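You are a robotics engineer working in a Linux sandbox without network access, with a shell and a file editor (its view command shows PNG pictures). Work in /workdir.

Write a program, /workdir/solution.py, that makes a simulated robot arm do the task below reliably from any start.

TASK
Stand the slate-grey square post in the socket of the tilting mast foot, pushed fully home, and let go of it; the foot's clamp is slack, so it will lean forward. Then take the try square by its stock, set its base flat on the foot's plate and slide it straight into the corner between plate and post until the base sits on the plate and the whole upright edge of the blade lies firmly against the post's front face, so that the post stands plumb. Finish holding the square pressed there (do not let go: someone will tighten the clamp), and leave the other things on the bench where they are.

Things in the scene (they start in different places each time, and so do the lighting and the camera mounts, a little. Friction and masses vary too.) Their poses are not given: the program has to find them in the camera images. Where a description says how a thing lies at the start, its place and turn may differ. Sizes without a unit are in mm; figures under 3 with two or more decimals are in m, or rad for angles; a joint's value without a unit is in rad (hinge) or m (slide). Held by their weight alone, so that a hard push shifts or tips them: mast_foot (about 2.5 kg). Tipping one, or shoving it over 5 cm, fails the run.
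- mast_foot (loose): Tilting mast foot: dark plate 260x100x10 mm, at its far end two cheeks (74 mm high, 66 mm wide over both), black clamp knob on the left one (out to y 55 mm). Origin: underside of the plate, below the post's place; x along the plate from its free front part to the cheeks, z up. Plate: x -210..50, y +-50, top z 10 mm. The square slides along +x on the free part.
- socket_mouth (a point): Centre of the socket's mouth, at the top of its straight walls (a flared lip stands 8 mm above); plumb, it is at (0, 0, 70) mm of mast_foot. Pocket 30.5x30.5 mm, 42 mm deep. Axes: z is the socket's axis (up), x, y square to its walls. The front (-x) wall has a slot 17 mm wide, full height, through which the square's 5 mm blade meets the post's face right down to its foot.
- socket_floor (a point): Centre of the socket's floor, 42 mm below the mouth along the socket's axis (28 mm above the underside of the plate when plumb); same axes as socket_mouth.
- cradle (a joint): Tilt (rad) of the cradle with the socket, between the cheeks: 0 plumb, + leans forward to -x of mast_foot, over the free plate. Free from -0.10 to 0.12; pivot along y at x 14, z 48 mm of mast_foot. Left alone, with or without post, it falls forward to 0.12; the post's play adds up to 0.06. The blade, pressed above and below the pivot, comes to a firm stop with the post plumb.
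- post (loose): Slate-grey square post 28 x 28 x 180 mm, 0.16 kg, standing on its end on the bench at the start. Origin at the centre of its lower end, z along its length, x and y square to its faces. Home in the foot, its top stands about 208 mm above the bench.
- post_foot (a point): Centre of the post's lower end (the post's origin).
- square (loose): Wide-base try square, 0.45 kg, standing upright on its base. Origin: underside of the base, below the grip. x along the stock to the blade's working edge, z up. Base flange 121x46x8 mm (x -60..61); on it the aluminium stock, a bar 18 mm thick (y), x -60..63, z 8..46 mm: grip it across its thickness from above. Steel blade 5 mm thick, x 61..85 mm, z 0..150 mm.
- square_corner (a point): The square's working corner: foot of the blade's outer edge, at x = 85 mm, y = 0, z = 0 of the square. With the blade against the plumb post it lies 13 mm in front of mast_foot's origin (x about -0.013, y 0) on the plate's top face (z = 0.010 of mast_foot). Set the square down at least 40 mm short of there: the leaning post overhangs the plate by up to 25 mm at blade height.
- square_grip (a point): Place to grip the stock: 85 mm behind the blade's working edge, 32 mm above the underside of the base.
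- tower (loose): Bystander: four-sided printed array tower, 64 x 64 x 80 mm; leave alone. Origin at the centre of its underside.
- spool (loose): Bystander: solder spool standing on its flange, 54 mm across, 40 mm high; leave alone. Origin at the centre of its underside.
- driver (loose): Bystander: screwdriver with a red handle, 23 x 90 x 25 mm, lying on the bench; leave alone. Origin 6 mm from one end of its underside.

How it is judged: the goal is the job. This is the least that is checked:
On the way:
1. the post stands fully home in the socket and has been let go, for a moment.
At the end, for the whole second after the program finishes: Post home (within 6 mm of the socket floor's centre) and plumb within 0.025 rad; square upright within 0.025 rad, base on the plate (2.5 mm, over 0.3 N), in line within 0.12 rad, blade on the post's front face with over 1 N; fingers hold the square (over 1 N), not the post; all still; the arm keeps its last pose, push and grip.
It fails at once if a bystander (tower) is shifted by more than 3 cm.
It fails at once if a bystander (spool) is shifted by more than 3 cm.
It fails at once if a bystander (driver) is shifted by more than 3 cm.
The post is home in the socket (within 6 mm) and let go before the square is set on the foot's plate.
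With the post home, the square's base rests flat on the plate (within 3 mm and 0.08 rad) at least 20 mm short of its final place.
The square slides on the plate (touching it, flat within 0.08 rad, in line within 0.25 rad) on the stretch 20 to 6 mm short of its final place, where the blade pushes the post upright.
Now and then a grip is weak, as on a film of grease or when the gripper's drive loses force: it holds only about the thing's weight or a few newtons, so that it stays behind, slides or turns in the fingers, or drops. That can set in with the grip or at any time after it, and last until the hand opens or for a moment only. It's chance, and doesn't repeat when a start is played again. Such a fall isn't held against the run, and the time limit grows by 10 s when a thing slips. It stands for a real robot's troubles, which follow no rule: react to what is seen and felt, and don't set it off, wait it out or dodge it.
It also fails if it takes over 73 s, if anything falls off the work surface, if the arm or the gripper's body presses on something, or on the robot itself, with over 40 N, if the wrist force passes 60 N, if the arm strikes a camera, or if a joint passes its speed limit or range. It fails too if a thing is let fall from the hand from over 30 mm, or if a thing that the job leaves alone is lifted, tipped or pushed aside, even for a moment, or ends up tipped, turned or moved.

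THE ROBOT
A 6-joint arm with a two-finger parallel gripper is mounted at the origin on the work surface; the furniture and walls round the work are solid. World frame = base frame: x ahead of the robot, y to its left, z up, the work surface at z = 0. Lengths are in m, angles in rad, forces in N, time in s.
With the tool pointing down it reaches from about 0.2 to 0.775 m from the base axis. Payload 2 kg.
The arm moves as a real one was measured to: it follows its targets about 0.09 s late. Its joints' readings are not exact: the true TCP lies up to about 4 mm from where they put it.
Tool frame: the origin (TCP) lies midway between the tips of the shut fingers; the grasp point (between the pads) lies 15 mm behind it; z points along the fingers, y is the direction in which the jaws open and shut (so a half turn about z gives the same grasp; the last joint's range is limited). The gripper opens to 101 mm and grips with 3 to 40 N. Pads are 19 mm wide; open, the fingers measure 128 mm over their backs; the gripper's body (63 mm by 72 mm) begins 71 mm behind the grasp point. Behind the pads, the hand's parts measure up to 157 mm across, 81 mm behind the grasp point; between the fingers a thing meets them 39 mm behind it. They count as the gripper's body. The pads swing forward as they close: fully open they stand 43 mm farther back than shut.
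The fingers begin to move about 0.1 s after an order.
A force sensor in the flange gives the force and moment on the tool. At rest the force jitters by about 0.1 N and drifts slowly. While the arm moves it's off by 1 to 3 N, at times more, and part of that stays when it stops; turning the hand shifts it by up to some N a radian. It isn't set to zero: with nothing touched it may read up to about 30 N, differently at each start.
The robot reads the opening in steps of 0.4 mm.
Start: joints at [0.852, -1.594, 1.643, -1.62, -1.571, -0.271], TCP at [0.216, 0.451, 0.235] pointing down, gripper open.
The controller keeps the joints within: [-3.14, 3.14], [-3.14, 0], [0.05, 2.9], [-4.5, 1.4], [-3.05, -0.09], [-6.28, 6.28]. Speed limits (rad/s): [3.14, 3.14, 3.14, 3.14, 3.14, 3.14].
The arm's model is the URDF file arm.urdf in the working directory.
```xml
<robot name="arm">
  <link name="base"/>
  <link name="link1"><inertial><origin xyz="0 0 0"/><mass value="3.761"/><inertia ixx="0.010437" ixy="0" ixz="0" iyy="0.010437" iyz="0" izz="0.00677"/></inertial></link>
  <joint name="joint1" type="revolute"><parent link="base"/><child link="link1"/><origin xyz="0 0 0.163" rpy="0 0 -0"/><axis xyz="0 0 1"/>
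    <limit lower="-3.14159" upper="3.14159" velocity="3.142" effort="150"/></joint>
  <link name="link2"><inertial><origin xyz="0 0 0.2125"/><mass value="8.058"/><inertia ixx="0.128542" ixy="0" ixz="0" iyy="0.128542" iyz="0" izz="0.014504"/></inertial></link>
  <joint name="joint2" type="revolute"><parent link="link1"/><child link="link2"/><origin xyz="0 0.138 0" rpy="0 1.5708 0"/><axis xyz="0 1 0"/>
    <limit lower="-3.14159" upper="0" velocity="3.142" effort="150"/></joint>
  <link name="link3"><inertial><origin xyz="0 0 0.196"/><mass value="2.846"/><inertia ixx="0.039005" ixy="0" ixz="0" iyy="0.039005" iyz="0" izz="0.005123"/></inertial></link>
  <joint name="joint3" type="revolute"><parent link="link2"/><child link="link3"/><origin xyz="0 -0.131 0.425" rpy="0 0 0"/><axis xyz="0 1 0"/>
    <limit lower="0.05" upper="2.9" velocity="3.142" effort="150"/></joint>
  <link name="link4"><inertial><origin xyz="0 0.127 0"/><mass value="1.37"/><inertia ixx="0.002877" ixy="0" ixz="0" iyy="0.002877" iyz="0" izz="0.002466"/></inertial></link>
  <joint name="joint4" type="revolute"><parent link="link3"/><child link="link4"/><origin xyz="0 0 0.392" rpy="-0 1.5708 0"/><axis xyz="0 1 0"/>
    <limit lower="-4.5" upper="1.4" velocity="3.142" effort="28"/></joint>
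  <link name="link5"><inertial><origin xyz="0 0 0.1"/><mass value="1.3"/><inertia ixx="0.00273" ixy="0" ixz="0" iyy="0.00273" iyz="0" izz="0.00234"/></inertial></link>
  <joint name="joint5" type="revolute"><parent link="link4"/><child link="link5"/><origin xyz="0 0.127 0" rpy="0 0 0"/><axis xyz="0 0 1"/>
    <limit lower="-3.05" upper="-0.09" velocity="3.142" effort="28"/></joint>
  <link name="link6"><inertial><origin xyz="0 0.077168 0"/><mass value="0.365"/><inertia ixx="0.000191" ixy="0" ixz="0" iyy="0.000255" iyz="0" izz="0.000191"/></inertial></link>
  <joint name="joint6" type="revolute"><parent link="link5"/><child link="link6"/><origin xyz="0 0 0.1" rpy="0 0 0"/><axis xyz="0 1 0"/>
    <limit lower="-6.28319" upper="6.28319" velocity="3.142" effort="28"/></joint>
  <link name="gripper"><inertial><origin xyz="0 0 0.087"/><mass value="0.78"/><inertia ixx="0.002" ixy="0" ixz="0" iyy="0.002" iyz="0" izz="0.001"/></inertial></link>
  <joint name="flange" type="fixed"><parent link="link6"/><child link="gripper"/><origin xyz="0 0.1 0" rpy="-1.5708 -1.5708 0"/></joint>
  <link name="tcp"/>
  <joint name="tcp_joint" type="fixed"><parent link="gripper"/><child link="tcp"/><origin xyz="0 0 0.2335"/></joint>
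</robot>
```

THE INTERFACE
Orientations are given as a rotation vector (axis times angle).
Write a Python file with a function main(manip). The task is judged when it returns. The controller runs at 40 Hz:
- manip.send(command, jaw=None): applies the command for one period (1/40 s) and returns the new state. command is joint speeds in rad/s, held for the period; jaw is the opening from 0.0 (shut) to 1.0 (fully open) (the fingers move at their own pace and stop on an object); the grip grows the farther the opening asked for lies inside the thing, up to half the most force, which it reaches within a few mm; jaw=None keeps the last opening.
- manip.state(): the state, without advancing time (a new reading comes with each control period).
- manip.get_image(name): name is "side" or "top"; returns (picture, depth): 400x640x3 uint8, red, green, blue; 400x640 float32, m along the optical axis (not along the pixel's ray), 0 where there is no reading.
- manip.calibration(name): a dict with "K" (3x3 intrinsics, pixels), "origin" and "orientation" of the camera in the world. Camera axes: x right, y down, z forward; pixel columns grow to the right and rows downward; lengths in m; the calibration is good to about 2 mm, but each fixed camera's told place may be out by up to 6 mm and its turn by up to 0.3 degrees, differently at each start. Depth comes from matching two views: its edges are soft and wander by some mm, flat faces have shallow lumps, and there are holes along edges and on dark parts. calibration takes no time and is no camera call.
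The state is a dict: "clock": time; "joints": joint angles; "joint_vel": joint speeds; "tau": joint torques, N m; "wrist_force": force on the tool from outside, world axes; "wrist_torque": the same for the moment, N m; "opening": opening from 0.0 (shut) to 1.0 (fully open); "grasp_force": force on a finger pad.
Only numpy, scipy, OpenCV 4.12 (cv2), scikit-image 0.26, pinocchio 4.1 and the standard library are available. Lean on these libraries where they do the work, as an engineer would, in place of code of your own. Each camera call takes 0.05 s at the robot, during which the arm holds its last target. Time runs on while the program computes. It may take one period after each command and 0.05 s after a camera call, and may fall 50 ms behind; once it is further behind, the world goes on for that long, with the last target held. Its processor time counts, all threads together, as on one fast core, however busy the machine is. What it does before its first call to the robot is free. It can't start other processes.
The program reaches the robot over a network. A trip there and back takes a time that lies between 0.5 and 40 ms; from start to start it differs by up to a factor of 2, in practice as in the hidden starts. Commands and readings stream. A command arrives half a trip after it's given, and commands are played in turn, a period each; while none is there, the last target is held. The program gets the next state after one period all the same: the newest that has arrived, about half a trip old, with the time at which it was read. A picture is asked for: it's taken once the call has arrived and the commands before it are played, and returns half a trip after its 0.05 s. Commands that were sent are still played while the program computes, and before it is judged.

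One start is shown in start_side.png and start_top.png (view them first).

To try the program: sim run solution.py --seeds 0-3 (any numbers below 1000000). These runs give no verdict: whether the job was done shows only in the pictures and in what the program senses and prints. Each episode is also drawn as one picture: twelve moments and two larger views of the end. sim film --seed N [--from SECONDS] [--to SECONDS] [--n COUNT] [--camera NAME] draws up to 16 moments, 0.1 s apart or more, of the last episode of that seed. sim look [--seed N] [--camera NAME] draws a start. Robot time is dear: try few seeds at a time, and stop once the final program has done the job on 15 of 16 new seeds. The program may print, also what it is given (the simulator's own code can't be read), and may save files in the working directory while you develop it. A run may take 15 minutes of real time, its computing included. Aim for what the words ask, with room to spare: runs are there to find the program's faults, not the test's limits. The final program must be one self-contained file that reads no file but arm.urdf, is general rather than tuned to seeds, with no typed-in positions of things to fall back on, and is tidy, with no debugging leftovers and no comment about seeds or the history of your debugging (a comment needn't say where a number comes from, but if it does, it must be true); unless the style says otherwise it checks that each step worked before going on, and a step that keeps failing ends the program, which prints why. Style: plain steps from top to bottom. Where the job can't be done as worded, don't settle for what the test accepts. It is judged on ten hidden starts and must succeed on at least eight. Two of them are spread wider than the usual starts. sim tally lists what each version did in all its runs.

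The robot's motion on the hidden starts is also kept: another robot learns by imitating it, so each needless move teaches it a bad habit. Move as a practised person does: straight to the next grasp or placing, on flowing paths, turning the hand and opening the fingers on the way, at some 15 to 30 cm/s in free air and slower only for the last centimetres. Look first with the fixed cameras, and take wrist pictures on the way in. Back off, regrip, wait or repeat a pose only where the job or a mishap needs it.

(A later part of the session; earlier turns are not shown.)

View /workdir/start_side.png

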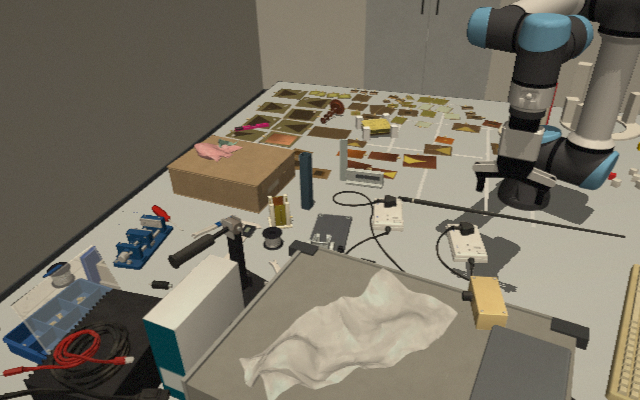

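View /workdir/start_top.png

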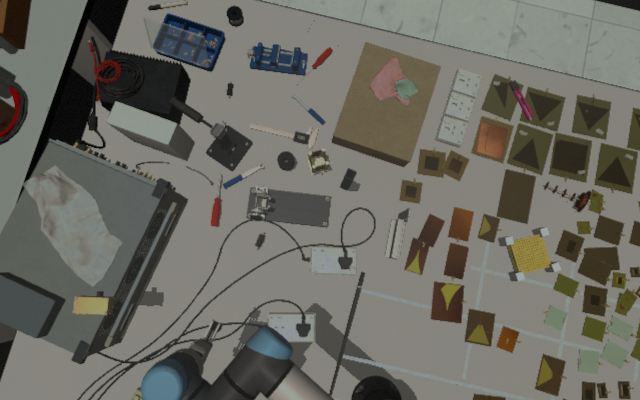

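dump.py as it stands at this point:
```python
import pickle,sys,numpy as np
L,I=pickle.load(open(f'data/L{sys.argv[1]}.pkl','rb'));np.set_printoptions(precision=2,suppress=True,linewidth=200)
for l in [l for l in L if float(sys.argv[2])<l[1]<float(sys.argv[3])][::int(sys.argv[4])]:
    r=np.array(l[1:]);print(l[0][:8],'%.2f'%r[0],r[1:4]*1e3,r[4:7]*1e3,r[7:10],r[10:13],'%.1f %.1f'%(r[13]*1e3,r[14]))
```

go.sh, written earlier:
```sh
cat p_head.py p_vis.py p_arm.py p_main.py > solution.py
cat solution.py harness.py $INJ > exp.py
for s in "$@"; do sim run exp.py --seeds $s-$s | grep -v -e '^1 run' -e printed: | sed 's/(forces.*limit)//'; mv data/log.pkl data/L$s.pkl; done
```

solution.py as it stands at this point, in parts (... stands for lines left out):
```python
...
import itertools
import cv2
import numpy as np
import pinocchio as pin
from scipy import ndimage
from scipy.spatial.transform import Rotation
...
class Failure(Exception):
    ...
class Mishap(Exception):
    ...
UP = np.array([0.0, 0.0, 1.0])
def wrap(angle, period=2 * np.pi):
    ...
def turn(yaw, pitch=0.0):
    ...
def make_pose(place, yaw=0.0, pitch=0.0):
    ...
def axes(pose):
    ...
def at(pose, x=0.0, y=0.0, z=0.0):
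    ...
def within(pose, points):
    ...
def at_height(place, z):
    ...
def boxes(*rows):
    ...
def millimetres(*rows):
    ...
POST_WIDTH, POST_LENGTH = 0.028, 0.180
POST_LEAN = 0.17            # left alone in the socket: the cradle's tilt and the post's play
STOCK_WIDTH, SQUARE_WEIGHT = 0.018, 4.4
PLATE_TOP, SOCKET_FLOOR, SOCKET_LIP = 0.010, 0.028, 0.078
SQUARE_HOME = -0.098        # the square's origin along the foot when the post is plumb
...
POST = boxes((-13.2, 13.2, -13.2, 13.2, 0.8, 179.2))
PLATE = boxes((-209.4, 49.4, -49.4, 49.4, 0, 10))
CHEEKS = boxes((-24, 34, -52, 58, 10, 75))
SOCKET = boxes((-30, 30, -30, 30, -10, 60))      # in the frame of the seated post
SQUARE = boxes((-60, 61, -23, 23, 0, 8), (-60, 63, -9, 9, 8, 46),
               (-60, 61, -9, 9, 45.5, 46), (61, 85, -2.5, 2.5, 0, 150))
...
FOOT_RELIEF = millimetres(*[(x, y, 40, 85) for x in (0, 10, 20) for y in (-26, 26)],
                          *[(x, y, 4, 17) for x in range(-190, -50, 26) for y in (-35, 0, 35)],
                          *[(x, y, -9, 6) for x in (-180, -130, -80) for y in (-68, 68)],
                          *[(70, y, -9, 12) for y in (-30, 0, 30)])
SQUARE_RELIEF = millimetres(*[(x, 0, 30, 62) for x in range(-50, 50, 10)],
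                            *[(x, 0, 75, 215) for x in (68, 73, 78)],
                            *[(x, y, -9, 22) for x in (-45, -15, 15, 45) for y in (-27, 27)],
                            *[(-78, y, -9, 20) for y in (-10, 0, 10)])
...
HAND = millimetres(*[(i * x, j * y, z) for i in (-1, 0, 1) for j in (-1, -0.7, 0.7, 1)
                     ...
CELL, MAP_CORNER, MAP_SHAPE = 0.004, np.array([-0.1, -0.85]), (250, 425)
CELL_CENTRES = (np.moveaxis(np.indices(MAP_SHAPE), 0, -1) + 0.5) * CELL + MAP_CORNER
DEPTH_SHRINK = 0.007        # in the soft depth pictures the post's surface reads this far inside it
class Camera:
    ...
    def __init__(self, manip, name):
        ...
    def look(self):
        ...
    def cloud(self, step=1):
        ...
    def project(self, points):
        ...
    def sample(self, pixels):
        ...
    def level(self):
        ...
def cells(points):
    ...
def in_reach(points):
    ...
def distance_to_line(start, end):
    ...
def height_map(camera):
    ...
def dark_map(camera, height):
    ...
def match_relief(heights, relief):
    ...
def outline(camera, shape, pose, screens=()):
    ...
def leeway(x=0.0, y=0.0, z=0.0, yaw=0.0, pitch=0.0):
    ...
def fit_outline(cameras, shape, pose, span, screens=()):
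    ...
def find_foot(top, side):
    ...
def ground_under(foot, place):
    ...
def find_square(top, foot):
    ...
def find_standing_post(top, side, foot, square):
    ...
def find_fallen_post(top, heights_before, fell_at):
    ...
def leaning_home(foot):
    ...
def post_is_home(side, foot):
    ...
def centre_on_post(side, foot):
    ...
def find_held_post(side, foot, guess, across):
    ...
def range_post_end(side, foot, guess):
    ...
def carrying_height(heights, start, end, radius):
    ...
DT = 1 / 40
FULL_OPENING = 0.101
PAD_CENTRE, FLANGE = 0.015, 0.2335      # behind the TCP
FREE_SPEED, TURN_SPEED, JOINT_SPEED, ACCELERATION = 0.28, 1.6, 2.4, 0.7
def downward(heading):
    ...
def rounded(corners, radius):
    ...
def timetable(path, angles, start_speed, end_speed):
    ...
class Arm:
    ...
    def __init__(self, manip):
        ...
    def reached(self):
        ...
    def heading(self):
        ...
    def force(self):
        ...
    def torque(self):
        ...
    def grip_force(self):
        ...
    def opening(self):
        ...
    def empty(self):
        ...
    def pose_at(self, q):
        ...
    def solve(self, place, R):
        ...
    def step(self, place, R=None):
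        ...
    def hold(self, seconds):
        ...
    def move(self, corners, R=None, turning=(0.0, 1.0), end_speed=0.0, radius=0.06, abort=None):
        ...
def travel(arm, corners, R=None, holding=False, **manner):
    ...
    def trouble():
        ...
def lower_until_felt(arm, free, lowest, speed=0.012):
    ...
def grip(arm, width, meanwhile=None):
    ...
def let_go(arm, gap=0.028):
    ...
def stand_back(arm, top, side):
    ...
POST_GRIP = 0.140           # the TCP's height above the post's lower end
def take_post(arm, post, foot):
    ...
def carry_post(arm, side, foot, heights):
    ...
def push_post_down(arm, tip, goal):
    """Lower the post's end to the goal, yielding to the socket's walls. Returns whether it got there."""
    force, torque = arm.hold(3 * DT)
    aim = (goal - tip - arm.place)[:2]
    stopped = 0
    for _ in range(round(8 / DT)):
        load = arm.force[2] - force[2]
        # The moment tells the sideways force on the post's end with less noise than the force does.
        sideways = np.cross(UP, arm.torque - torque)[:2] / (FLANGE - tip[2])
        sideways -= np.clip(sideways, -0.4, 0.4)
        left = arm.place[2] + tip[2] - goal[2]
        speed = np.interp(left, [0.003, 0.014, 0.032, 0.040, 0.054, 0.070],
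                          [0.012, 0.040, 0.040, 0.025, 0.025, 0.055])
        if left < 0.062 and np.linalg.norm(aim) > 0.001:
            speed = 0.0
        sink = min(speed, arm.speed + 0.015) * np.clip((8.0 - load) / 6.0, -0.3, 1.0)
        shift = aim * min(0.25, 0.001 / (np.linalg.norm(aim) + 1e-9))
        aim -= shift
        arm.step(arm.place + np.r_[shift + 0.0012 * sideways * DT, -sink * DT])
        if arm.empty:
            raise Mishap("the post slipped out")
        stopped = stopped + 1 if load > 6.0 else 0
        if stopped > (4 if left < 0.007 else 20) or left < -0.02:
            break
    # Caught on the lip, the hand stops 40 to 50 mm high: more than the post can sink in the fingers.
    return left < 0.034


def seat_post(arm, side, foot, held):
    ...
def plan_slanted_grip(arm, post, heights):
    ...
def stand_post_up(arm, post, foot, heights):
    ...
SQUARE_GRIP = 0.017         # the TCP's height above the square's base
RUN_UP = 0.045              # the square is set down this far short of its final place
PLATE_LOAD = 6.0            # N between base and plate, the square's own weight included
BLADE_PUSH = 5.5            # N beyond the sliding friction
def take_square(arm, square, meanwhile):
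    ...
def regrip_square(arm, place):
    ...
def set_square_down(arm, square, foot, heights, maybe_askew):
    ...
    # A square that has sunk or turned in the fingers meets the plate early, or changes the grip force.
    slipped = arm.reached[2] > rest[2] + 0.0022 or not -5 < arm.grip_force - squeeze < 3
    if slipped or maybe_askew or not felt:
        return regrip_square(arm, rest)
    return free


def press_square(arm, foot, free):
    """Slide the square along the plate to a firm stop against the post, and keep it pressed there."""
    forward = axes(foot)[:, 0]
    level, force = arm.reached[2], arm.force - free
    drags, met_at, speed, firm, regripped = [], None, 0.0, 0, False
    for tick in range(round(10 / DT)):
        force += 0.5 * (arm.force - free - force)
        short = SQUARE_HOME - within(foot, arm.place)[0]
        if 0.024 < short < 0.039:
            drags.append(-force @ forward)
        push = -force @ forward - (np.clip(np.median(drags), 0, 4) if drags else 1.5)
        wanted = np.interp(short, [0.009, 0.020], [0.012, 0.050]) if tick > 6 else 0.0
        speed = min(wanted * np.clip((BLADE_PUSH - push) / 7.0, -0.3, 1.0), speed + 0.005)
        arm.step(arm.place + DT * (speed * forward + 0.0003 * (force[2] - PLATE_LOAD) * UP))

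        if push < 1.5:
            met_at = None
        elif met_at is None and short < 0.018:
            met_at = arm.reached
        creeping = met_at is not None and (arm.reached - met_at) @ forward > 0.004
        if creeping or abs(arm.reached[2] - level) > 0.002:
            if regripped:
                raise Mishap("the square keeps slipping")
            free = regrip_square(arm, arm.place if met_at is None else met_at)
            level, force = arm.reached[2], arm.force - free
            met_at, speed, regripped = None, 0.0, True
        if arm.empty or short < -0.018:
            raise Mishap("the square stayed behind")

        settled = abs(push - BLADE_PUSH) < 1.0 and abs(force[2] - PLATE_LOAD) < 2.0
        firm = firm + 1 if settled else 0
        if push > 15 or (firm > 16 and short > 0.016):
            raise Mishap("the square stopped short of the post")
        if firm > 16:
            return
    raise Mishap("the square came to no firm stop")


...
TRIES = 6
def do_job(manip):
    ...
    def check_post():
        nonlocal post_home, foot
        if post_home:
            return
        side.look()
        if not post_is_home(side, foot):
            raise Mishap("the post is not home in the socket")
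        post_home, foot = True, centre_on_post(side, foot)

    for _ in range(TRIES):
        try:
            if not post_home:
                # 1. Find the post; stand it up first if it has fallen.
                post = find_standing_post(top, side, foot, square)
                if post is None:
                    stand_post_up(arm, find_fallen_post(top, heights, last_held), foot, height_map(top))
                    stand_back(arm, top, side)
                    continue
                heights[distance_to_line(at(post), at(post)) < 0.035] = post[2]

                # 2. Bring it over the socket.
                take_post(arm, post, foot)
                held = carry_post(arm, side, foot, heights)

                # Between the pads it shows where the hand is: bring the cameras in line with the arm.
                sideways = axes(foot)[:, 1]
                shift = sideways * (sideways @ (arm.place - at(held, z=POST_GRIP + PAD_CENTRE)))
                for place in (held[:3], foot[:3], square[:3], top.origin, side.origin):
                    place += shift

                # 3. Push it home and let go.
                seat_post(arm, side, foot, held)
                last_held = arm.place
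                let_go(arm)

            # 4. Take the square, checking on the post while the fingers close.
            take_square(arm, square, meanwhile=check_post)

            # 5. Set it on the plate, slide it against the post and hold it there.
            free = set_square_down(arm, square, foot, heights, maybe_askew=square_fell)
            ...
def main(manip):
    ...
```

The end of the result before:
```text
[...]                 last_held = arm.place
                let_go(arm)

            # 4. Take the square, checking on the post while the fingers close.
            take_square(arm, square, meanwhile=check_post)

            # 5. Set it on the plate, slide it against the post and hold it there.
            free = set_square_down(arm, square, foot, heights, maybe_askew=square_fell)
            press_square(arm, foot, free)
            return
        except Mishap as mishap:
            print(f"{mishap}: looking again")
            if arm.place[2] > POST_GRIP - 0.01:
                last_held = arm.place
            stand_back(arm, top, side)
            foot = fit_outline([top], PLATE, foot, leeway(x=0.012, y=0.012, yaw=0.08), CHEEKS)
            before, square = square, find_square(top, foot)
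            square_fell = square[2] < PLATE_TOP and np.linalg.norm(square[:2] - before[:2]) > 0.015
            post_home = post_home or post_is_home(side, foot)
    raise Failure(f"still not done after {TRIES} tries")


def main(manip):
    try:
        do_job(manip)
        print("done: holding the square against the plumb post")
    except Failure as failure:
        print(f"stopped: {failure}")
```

```bash
cd /workdir; python - <<'E'
s=open('solution.py').read()
s=s.replace("    return left < 0.034","    return left < 0.030").replace("# Caught on the lip, the hand stops 40 to 50 mm high: more than the post can sink in the fingers.","# Caught on the lip, the hand stops 35 to 50 mm high: more than the post can sink in the fingers.")
open('solution.py','w').write(s)
E
sim run solution.py --seeds 200-207 | sed 's/(forces.*limit)//' | grep -v printed
```

```text
seed 200: ran (19.44 s, 0.51 s of it while the program computed)
  peaks : {'wrist_N': 9.53, 'joint_speed': 0.56}
    done: holding the square against the plumb post
seed 201: ran (19.09 s, 0.49 s of it while the program computed)
  peaks : {'wrist_N': 8.01, 'joint_speed': 0.54}
    done: holding the square against the plumb post
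seed 202: ran (20.28 s, 0.47 s of it while the program computed)
  peaks : {'wrist_N': 8.09, 'joint_speed': 0.62}
    the square is not held true: gripping it anew
    done: holding the square against the plumb post
seed 203: ran (19.02 s, 0.47 s of it while the program computed)
  peaks : {'wrist_N': 9.02, 'joint_speed': 0.63}
    done: holding the square against the plumb post
seed 204: ran (20.16 s, 0.46 s of it while the program computed)
  peaks : {'wrist_N': 10.33, 'joint_speed': 0.37}
    done: holding the square against the plumb post
seed 205: ran (19.24 s, 0.49 s of it while the program computed)
  peaks : {'wrist_N': 11.09, 'joint_speed': 0.39}
    done: holding the square against the plumb post
seed 206: ran (19.35 s, 0.47 s of it while the program computed)
  peaks : {'wrist_N': 8.23, 'joint_speed': 0.65}
    done: holding the square against the plumb post
seed 207: ran (24.75 s, 0.74 s of it while the program computed)
  peaks : {'wrist_N': 9.22, 'joint_speed': 0.65}
    the load slipped out: looking again
    done: holding the square against the plumb post
seed 200 drawn, picture: /workdir/pics/film_73_200.png
seed 201 drawn, picture: /workdir/pics/film_73_201.png
seed 202 drawn, picture: /workdir/pics/film_73_202.png
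seed 203 drawn, picture: /workdir/pics/film_73_203.png
seed 204 drawn, picture: /workdir/pics/film_73_204.png
seed 205 drawn, picture: /workdir/pics/film_73_205.png
seed 206 drawn, picture: /workdir/pics/film_73_206.png
seed 207 drawn, picture: /workdir/pics/film_73_207.png
8 run
```

```bash
cd /workdir; sim run solution.py --seeds 208-215 | sed 's/(forces.*limit)//' | grep -v -e printed -e drawn; python - <<'E'
import cv2,glob,numpy as np
T=[];S=[]
for s in range(200,216):
    im=cv2.imread(glob.glob(f'pics/film_*_{s}.png')[0])
    t=cv2.resize(im[840:950,225:335],None,fx=2,fy=2,interpolation=cv2.INTER_CUBIC);d=cv2.resize(im[850:980,835:945],None,fx=2,fy=2,interpolation=cv2.INTER_CUBIC)
    a=np.clip(np.vstack([t,d])*1.35,0,255).astype(np.uint8);cv2.putText(a,str(s),(2,16),0,.6,(0,0,255),2);T.append(a)
cv2.imwrite('pics/ends.png',np.vstack([np.hstack(T[:8]),np.hstack(T[8:])]))
E
```

View /workdir/pics/ends.png

```text
seed 208: ran (20.18 s, 0.5 s of it while the program computed)
  peaks : {'wrist_N': 8.04, 'joint_speed': 0.52}
    done: holding the square against the plumb post
seed 209: ran (25.49 s, 0.68 s of it while the program computed)
  peaks : {'wrist_N': 8.12, 'joint_speed': 0.65}
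    the load slipped out: looking again
    done: holding the square against the plumb post
seed 210: ran (20.36 s, 0.46 s of it while the program computed)
  peaks : {'wrist_N': 7.66, 'joint_speed': 0.6}
    done: holding the square against the plumb post
seed 211: ran (20.47 s, 0.5 s of it while the program computed)
  peaks : {'wrist_N': 8.07, 'joint_speed': 0.49}
    done: holding the square against the plumb post
seed 212: ran (18.76 s, 0.45 s of it while the program computed)
  peaks : {'wrist_N': 7.8, 'joint_speed': 0.36}
    done: holding the square against the plumb post
seed 213: ran (20.47 s, 0.47 s of it while the program computed)
  peaks : {'wrist_N': 8.39, 'joint_speed': 0.47}
    done: holding the square against the plumb post
seed 214: ran (19.82 s, 0.49 s of it while the program computed)
  peaks : {'wrist_N': 8.71, 'joint_speed': 0.52}
    done: holding the square against the plumb post
seed 215: ran (19.36 s, 0.45 s of it while the program computed)
  peaks : {'wrist_N': 8.03, 'joint_speed': 0.65}
    done: holding the square against the plumb post
8 run
```

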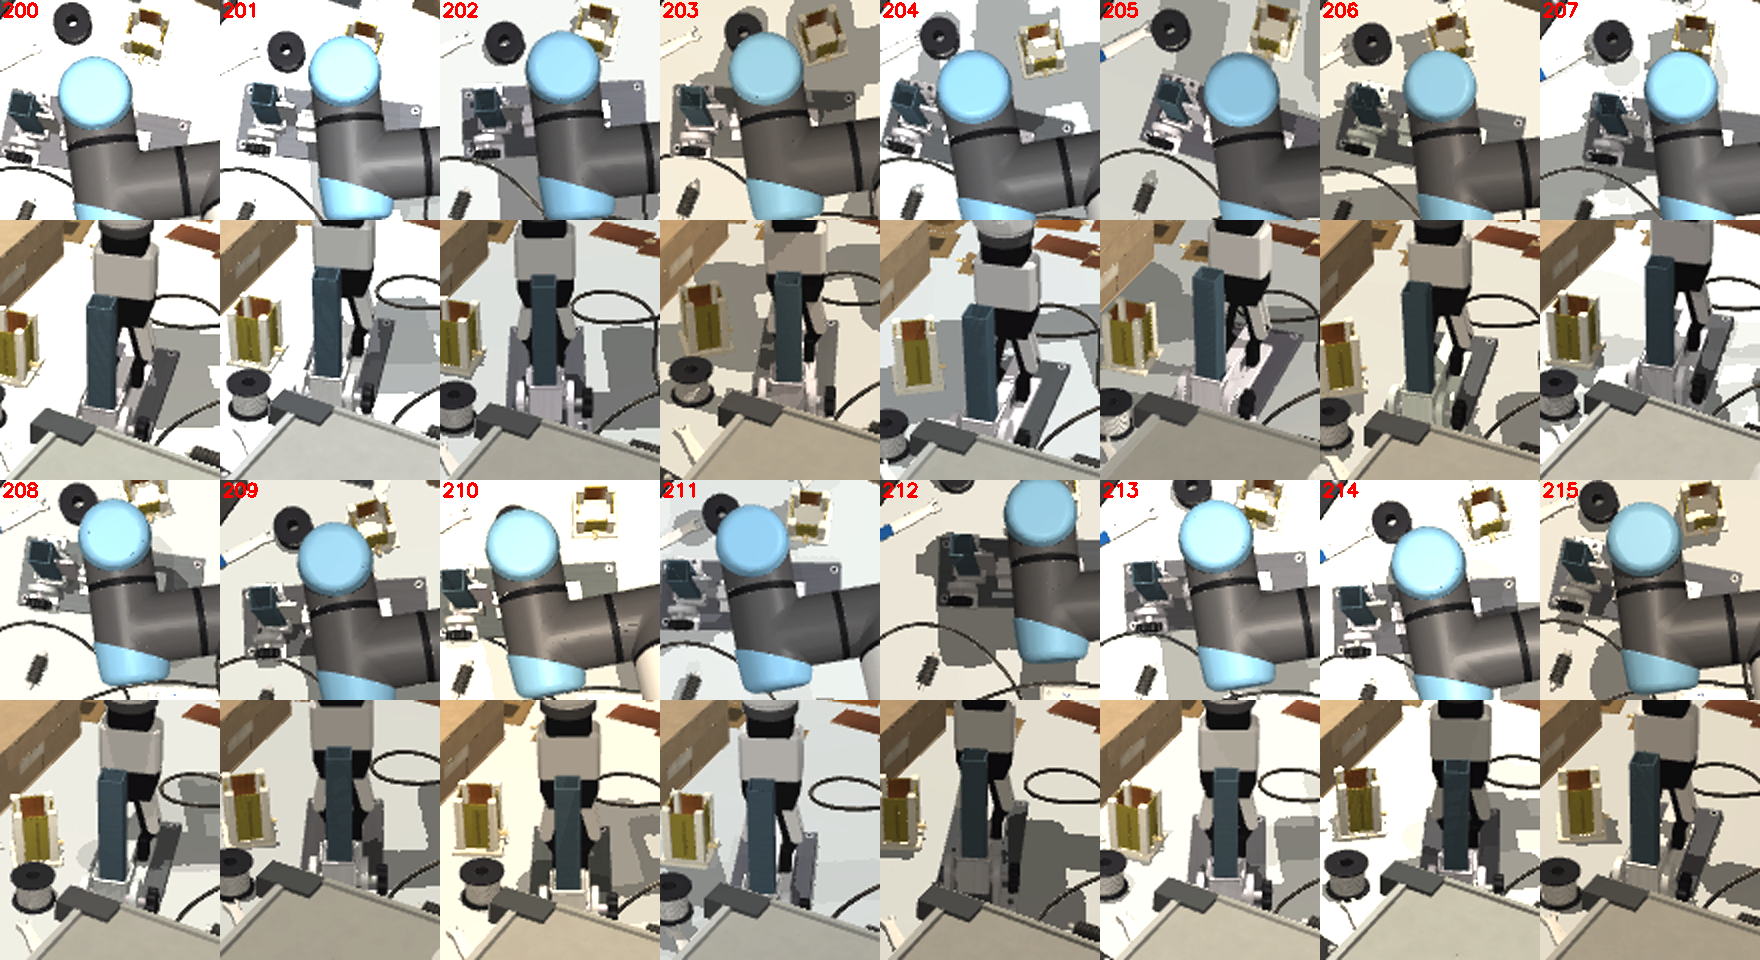

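```bash
cd /workdir; cat > i.py <<'E'
_c=[0,0]
def INJECT(tag,arm,jaw):
    if tag=='press_square':
        _c[0]+=1
        if arm.jaw>.03:_c[1]=1
        if _c[0]>50 and not _c[1]: return .0179/.101
    return jaw
E
INJ=i.py bash go.sh 41; python dump.py 41 17 21 8; awk 'length>112' solution.py; python - <<'E'
import re,ast
s=open('solution.py').read();t=ast.parse(s)
n={x.name for x in ast.walk(t) if isinstance(x,ast.FunctionDef)}|{x.id for x in ast.walk(t) if isinstance(x,ast.Name) and isinstance(x.ctx,ast.Store)}
print('unused',[k for k in n if len(re.findall(r'\b'+k+r'\b',s))<2],len(s.splitlines()))
import cv2,glob,numpy as np
cv2.imwrite('pics/two.png',np.vstack([cv2.imread(glob.glob(f'pics/film_*_{k}.png')[0])[:675] for k in(207,209)]))
E
sim tally solution.py | tail -8
```

View /workdir/pics/two.png

```text
seed 41: ran (20.44 s, 0.53 s of it while the program computed)
  peaks : {'wrist_N': 8.68, 'joint_speed': 0.65}
    6.2   end [ -2.7   4.5 108. ] -0.001
    9.1   seated [  3.5   0.1 166.9]
    12.2   centre [ 0.2 -0.1]
    15.3   felt True 27.7
    18.3 done: holding the square against the plumb post
    19.1   END x -98.9 F [-7.4  0.4  6.2] grip 4
seed 41 drawn, picture: /workdir/pics/film_82_41.png
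press_sq 17.02 [595.78 219.56  27.41] [595.66 218.41  27.51] [-0.13 -1.33  4.65] [-0.52 -0.06 -0.01] 18.1 4.1
press_sq 17.22 [596.15 221.36  27.37] [596.06 220.19  27.5 ] [-0.14 -1.8   5.3 ] [-0.51 -0.05 -0.01] 18.1 4.1
press_sq 17.42 [596.51 223.1   27.36] [596.45 221.96  27.5 ] [-0.85 -3.59  6.19] [-1.07  0.12 -0.01] 18.1 4.2
press_sq 17.62 [596.75 224.27  27.37] [596.76 223.21  27.49] [-0.42 -2.86  5.99] [-1.05  0.06 -0.02] 18.1 4.1
press_sq 17.82 [596.83 224.64  27.44] [596.87 223.62  27.49] [-2.31 -7.63  7.04] [-2.46  0.69 -0.02] 18.1 4.1
press_sq 18.02 [596.79 224.47  27.49] [596.88 223.5   27.5 ] [-0.85 -6.32  4.97] [-2.08  0.24 -0.04] 18.1 3.8
press_sq 18.22 [596.81 224.53  27.49] [596.87 223.54  27.5 ] [-0.87 -6.68  5.71] [-2.16  0.32 -0.02] 18.1 3.8
unused ['main'] 869
version 12, exp.py: 1 runs, on seeds 9; peak wrist force 29 N, highest fall 70 mm, largest shift of a thing to be left alone 0 mm
version 13, exp.py: 8 runs, on seeds 20-27; peak wrist force 11 N, highest fall 0 mm, largest shift of a thing to be left alone 0 mm
version 14, exp.py: 9 runs, on seeds 25,30-37; peak wrist force 12 N, highest fall 0 mm, largest shift of a thing to be left alone 0 mm
version 15, exp.py: 16 runs, on seeds 100-115; peak wrist force 17 N, highest fall 1 mm, largest shift of a thing to be left alone 0 mm
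version 16, exp.py: 1 runs, on seeds 40; peak wrist force 10 N, highest fall 0 mm, largest shift of a thing to be left alone 0 mm
version 17, exp.py: 2 runs, on seeds 25,109; peak wrist force 9 N, highest fall 0 mm, largest shift of a thing to be left alone 0 mm
version 18, solution.py as it stands: 16 runs, on seeds 200-215; peak wrist force 11 N, highest fall 0 mm, largest shift of a thing to be left alone 0 mm
version 19, exp.py: 1 runs, on seeds 41; peak wrist force 9 N, highest fall 0 mm, largest shift of a thing to be left alone 0 mm
```

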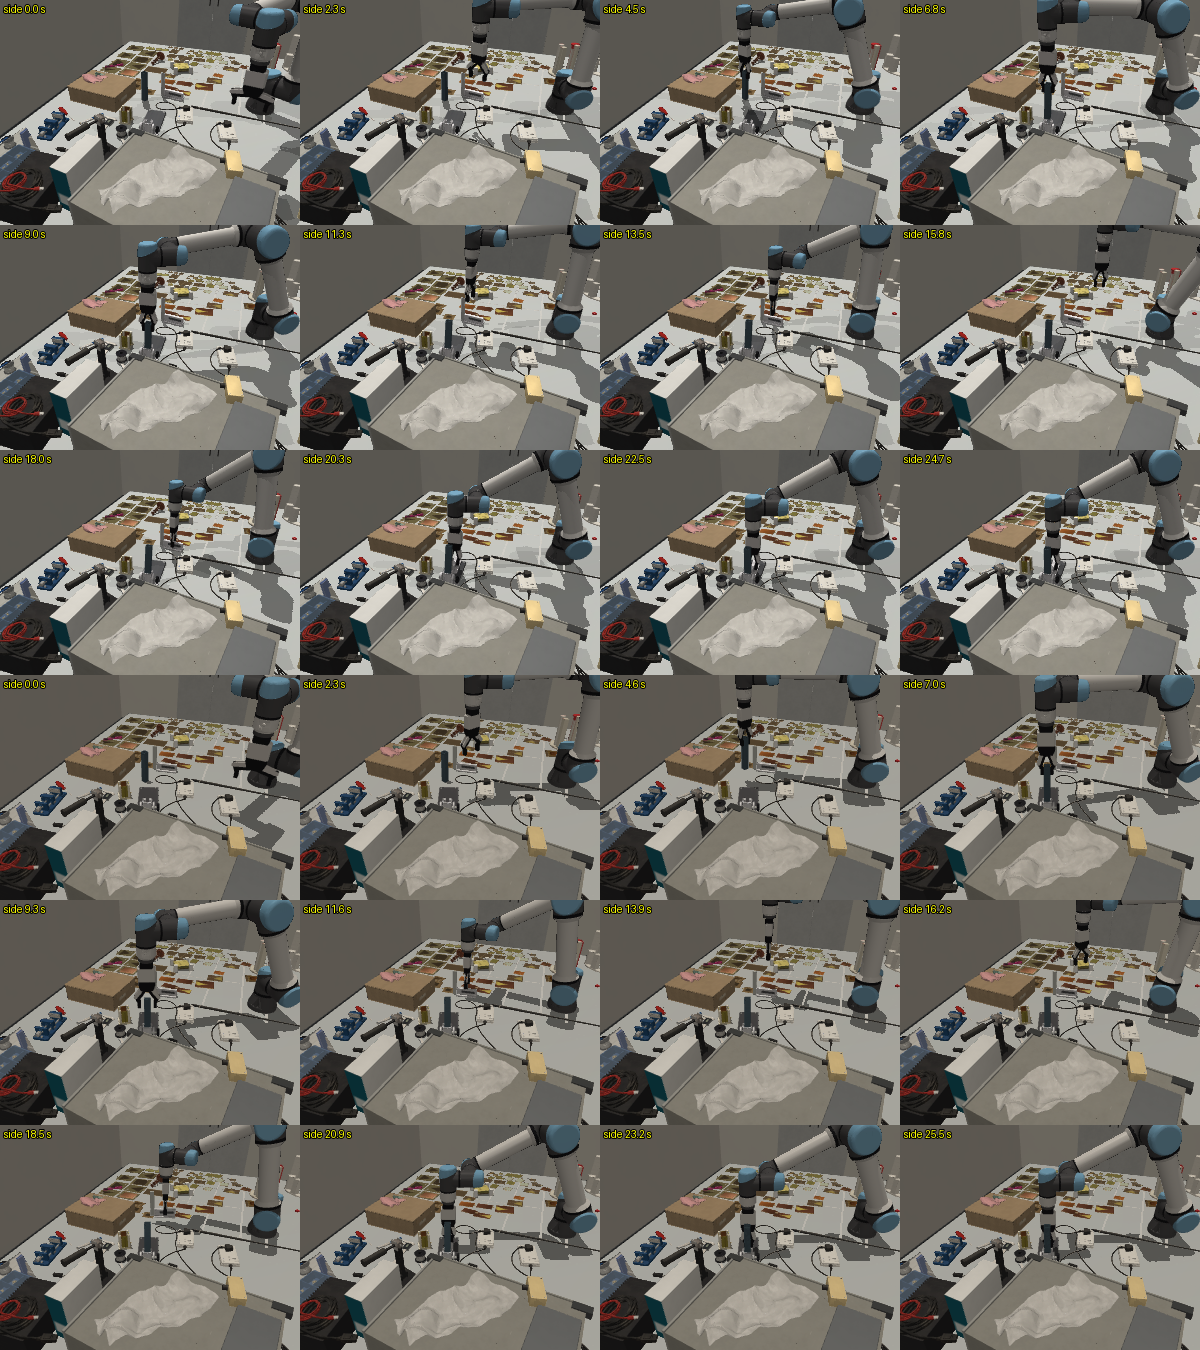

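```bash
cd /workdir; sed -i 's/.0179/.01797/' i.py; INJ=i.py bash go.sh 41; python dump.py 41 17.4 22 12; sim tally | head -12
```

```text
seed 41: ran (22.8 s, 0.52 s of it while the program computed)
  peaks : {'wrist_N': 11.04, 'joint_speed': 0.65}
    6.2   end [ -2.7   4.5 108. ] -0.001
    9.1   seated [  3.5   0.1 166.9]
    12.2   centre [ 0.2 -0.1]
    15.3   felt True 27.7
    18.8 the square is not held true: gripping it anew
    20.6 done: holding the square against the plumb post
    21.5   END x -99.7 F [-7.6  1.1  6.3] grip 19
seed 41 drawn, picture: /workdir/pics/film_83_41.png
press_sq 17.43 [596.57 223.4   27.34] [596.53 222.23  27.47] [-0.38 -3.72  6.11] [-1.15  0.16 -0.01] 18.1 3.2
press_sq 17.73 [596.87 224.82  27.37] [596.84 223.71  27.42] [-0.68 -5.39  5.43] [-1.81  0.27 -0.03] 18.1 3.0
press_sq 18.02 [597.02 225.53  27.33] [597.   224.46  27.31] [-0.27 -5.48  5.23] [-1.81  0.18 -0.03] 18.1 2.9
press_sq 18.32 [597.17 226.26  27.28] [597.16 225.16  27.26] [-0.5  -5.19  4.89] [-1.79  0.19 -0.03] 18.1 2.9
press_sq 18.62 [597.33 227.03  27.2 ] [597.3  225.94  27.18] [-0.54 -5.51  4.91] [-1.81  0.19 -0.03] 18.1 3.0
press_sq 18.93 [597.39 227.32  27.17] [597.42 227.08  27.17] [0.74 0.27 3.5 ] [ 0.02 -0.05  0.  ] 26.2 0.0
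press_sq 19.23 [596.57 222.38  27.  ] [596.71 223.33  27.01] [0.76 0.77 4.  ] [-0.01 -0.06  0.  ] 46.1 0.0
press_sq 19.52 [596.57 222.38  27.  ] [596.57 222.38  27.  ] [1.05 1.04 3.54] [ 0.05 -0.09  0.01] 40.9 0.0
press_sq 19.82 [596.57 222.38  27.  ] [596.71 222.34  27.15] [0.79 0.18 5.16] [-0.07 -0.14 -0.  ] 17.7 18.8
press_sq 20.12 [596.86 223.75  27.11] [596.83 222.73  27.16] [-3.7  -8.59  8.14] [-2.68  1.11  0.11] 17.7 19.1
press_sq 20.43 [596.82 223.58  27.17] [596.82 222.6   27.18] [-0.93 -6.17  5.79] [-1.97  0.43  0.09] 17.7 18.7
versions 1-8: 25 runs
version 9, exp.py: 1 runs, on seeds 5; peak wrist force 10 N, highest fall 58 mm, largest shift of a thing to be left alone 3 mm
version 10, exp.py: 1 runs, on seeds 7; peak wrist force 7 N, highest fall 15 mm, largest shift of a thing to be left alone 0 mm
version 11, exp.py: 1 runs, on seeds 8; peak wrist force 11 N, highest fall 0 mm, largest shift of a thing to be left alone 0 mm
version 12, exp.py: 1 runs, on seeds 9; peak wrist force 29 N, highest fall 70 mm, largest shift of a thing to be left alone 0 mm
version 13, exp.py: 8 runs, on seeds 20-27; peak wrist force 11 N, highest fall 0 mm, largest shift of a thing to be left alone 0 mm
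version 14, exp.py: 9 runs, on seeds 25,30-37; peak wrist force 12 N, highest fall 0 mm, largest shift of a thing to be left alone 0 mm
version 15, exp.py: 16 runs, on seeds 100-115; peak wrist force 17 N, highest fall 1 mm, largest shift of a thing to be left alone 0 mm
version 16, exp.py: 1 runs, on seeds 40; peak wrist force 10 N, highest fall 0 mm, largest shift of a thing to be left alone 0 mm
version 17, exp.py: 2 runs, on seeds 25,109; peak wrist force 9 N, highest fall 0 mm, largest shift of a thing to be left alone 0 mm
version 18, solution.py as it stands: 16 runs, on seeds 200-215; peak wrist force 11 N, highest fall 0 mm, largest shift of a thing to be left alone 0 mm
version 19, exp.py: 1 runs, on seeds 41; peak wrist force 9 N, highest fall 0 mm, largest shift of a thing to be left alone 0 mm
```

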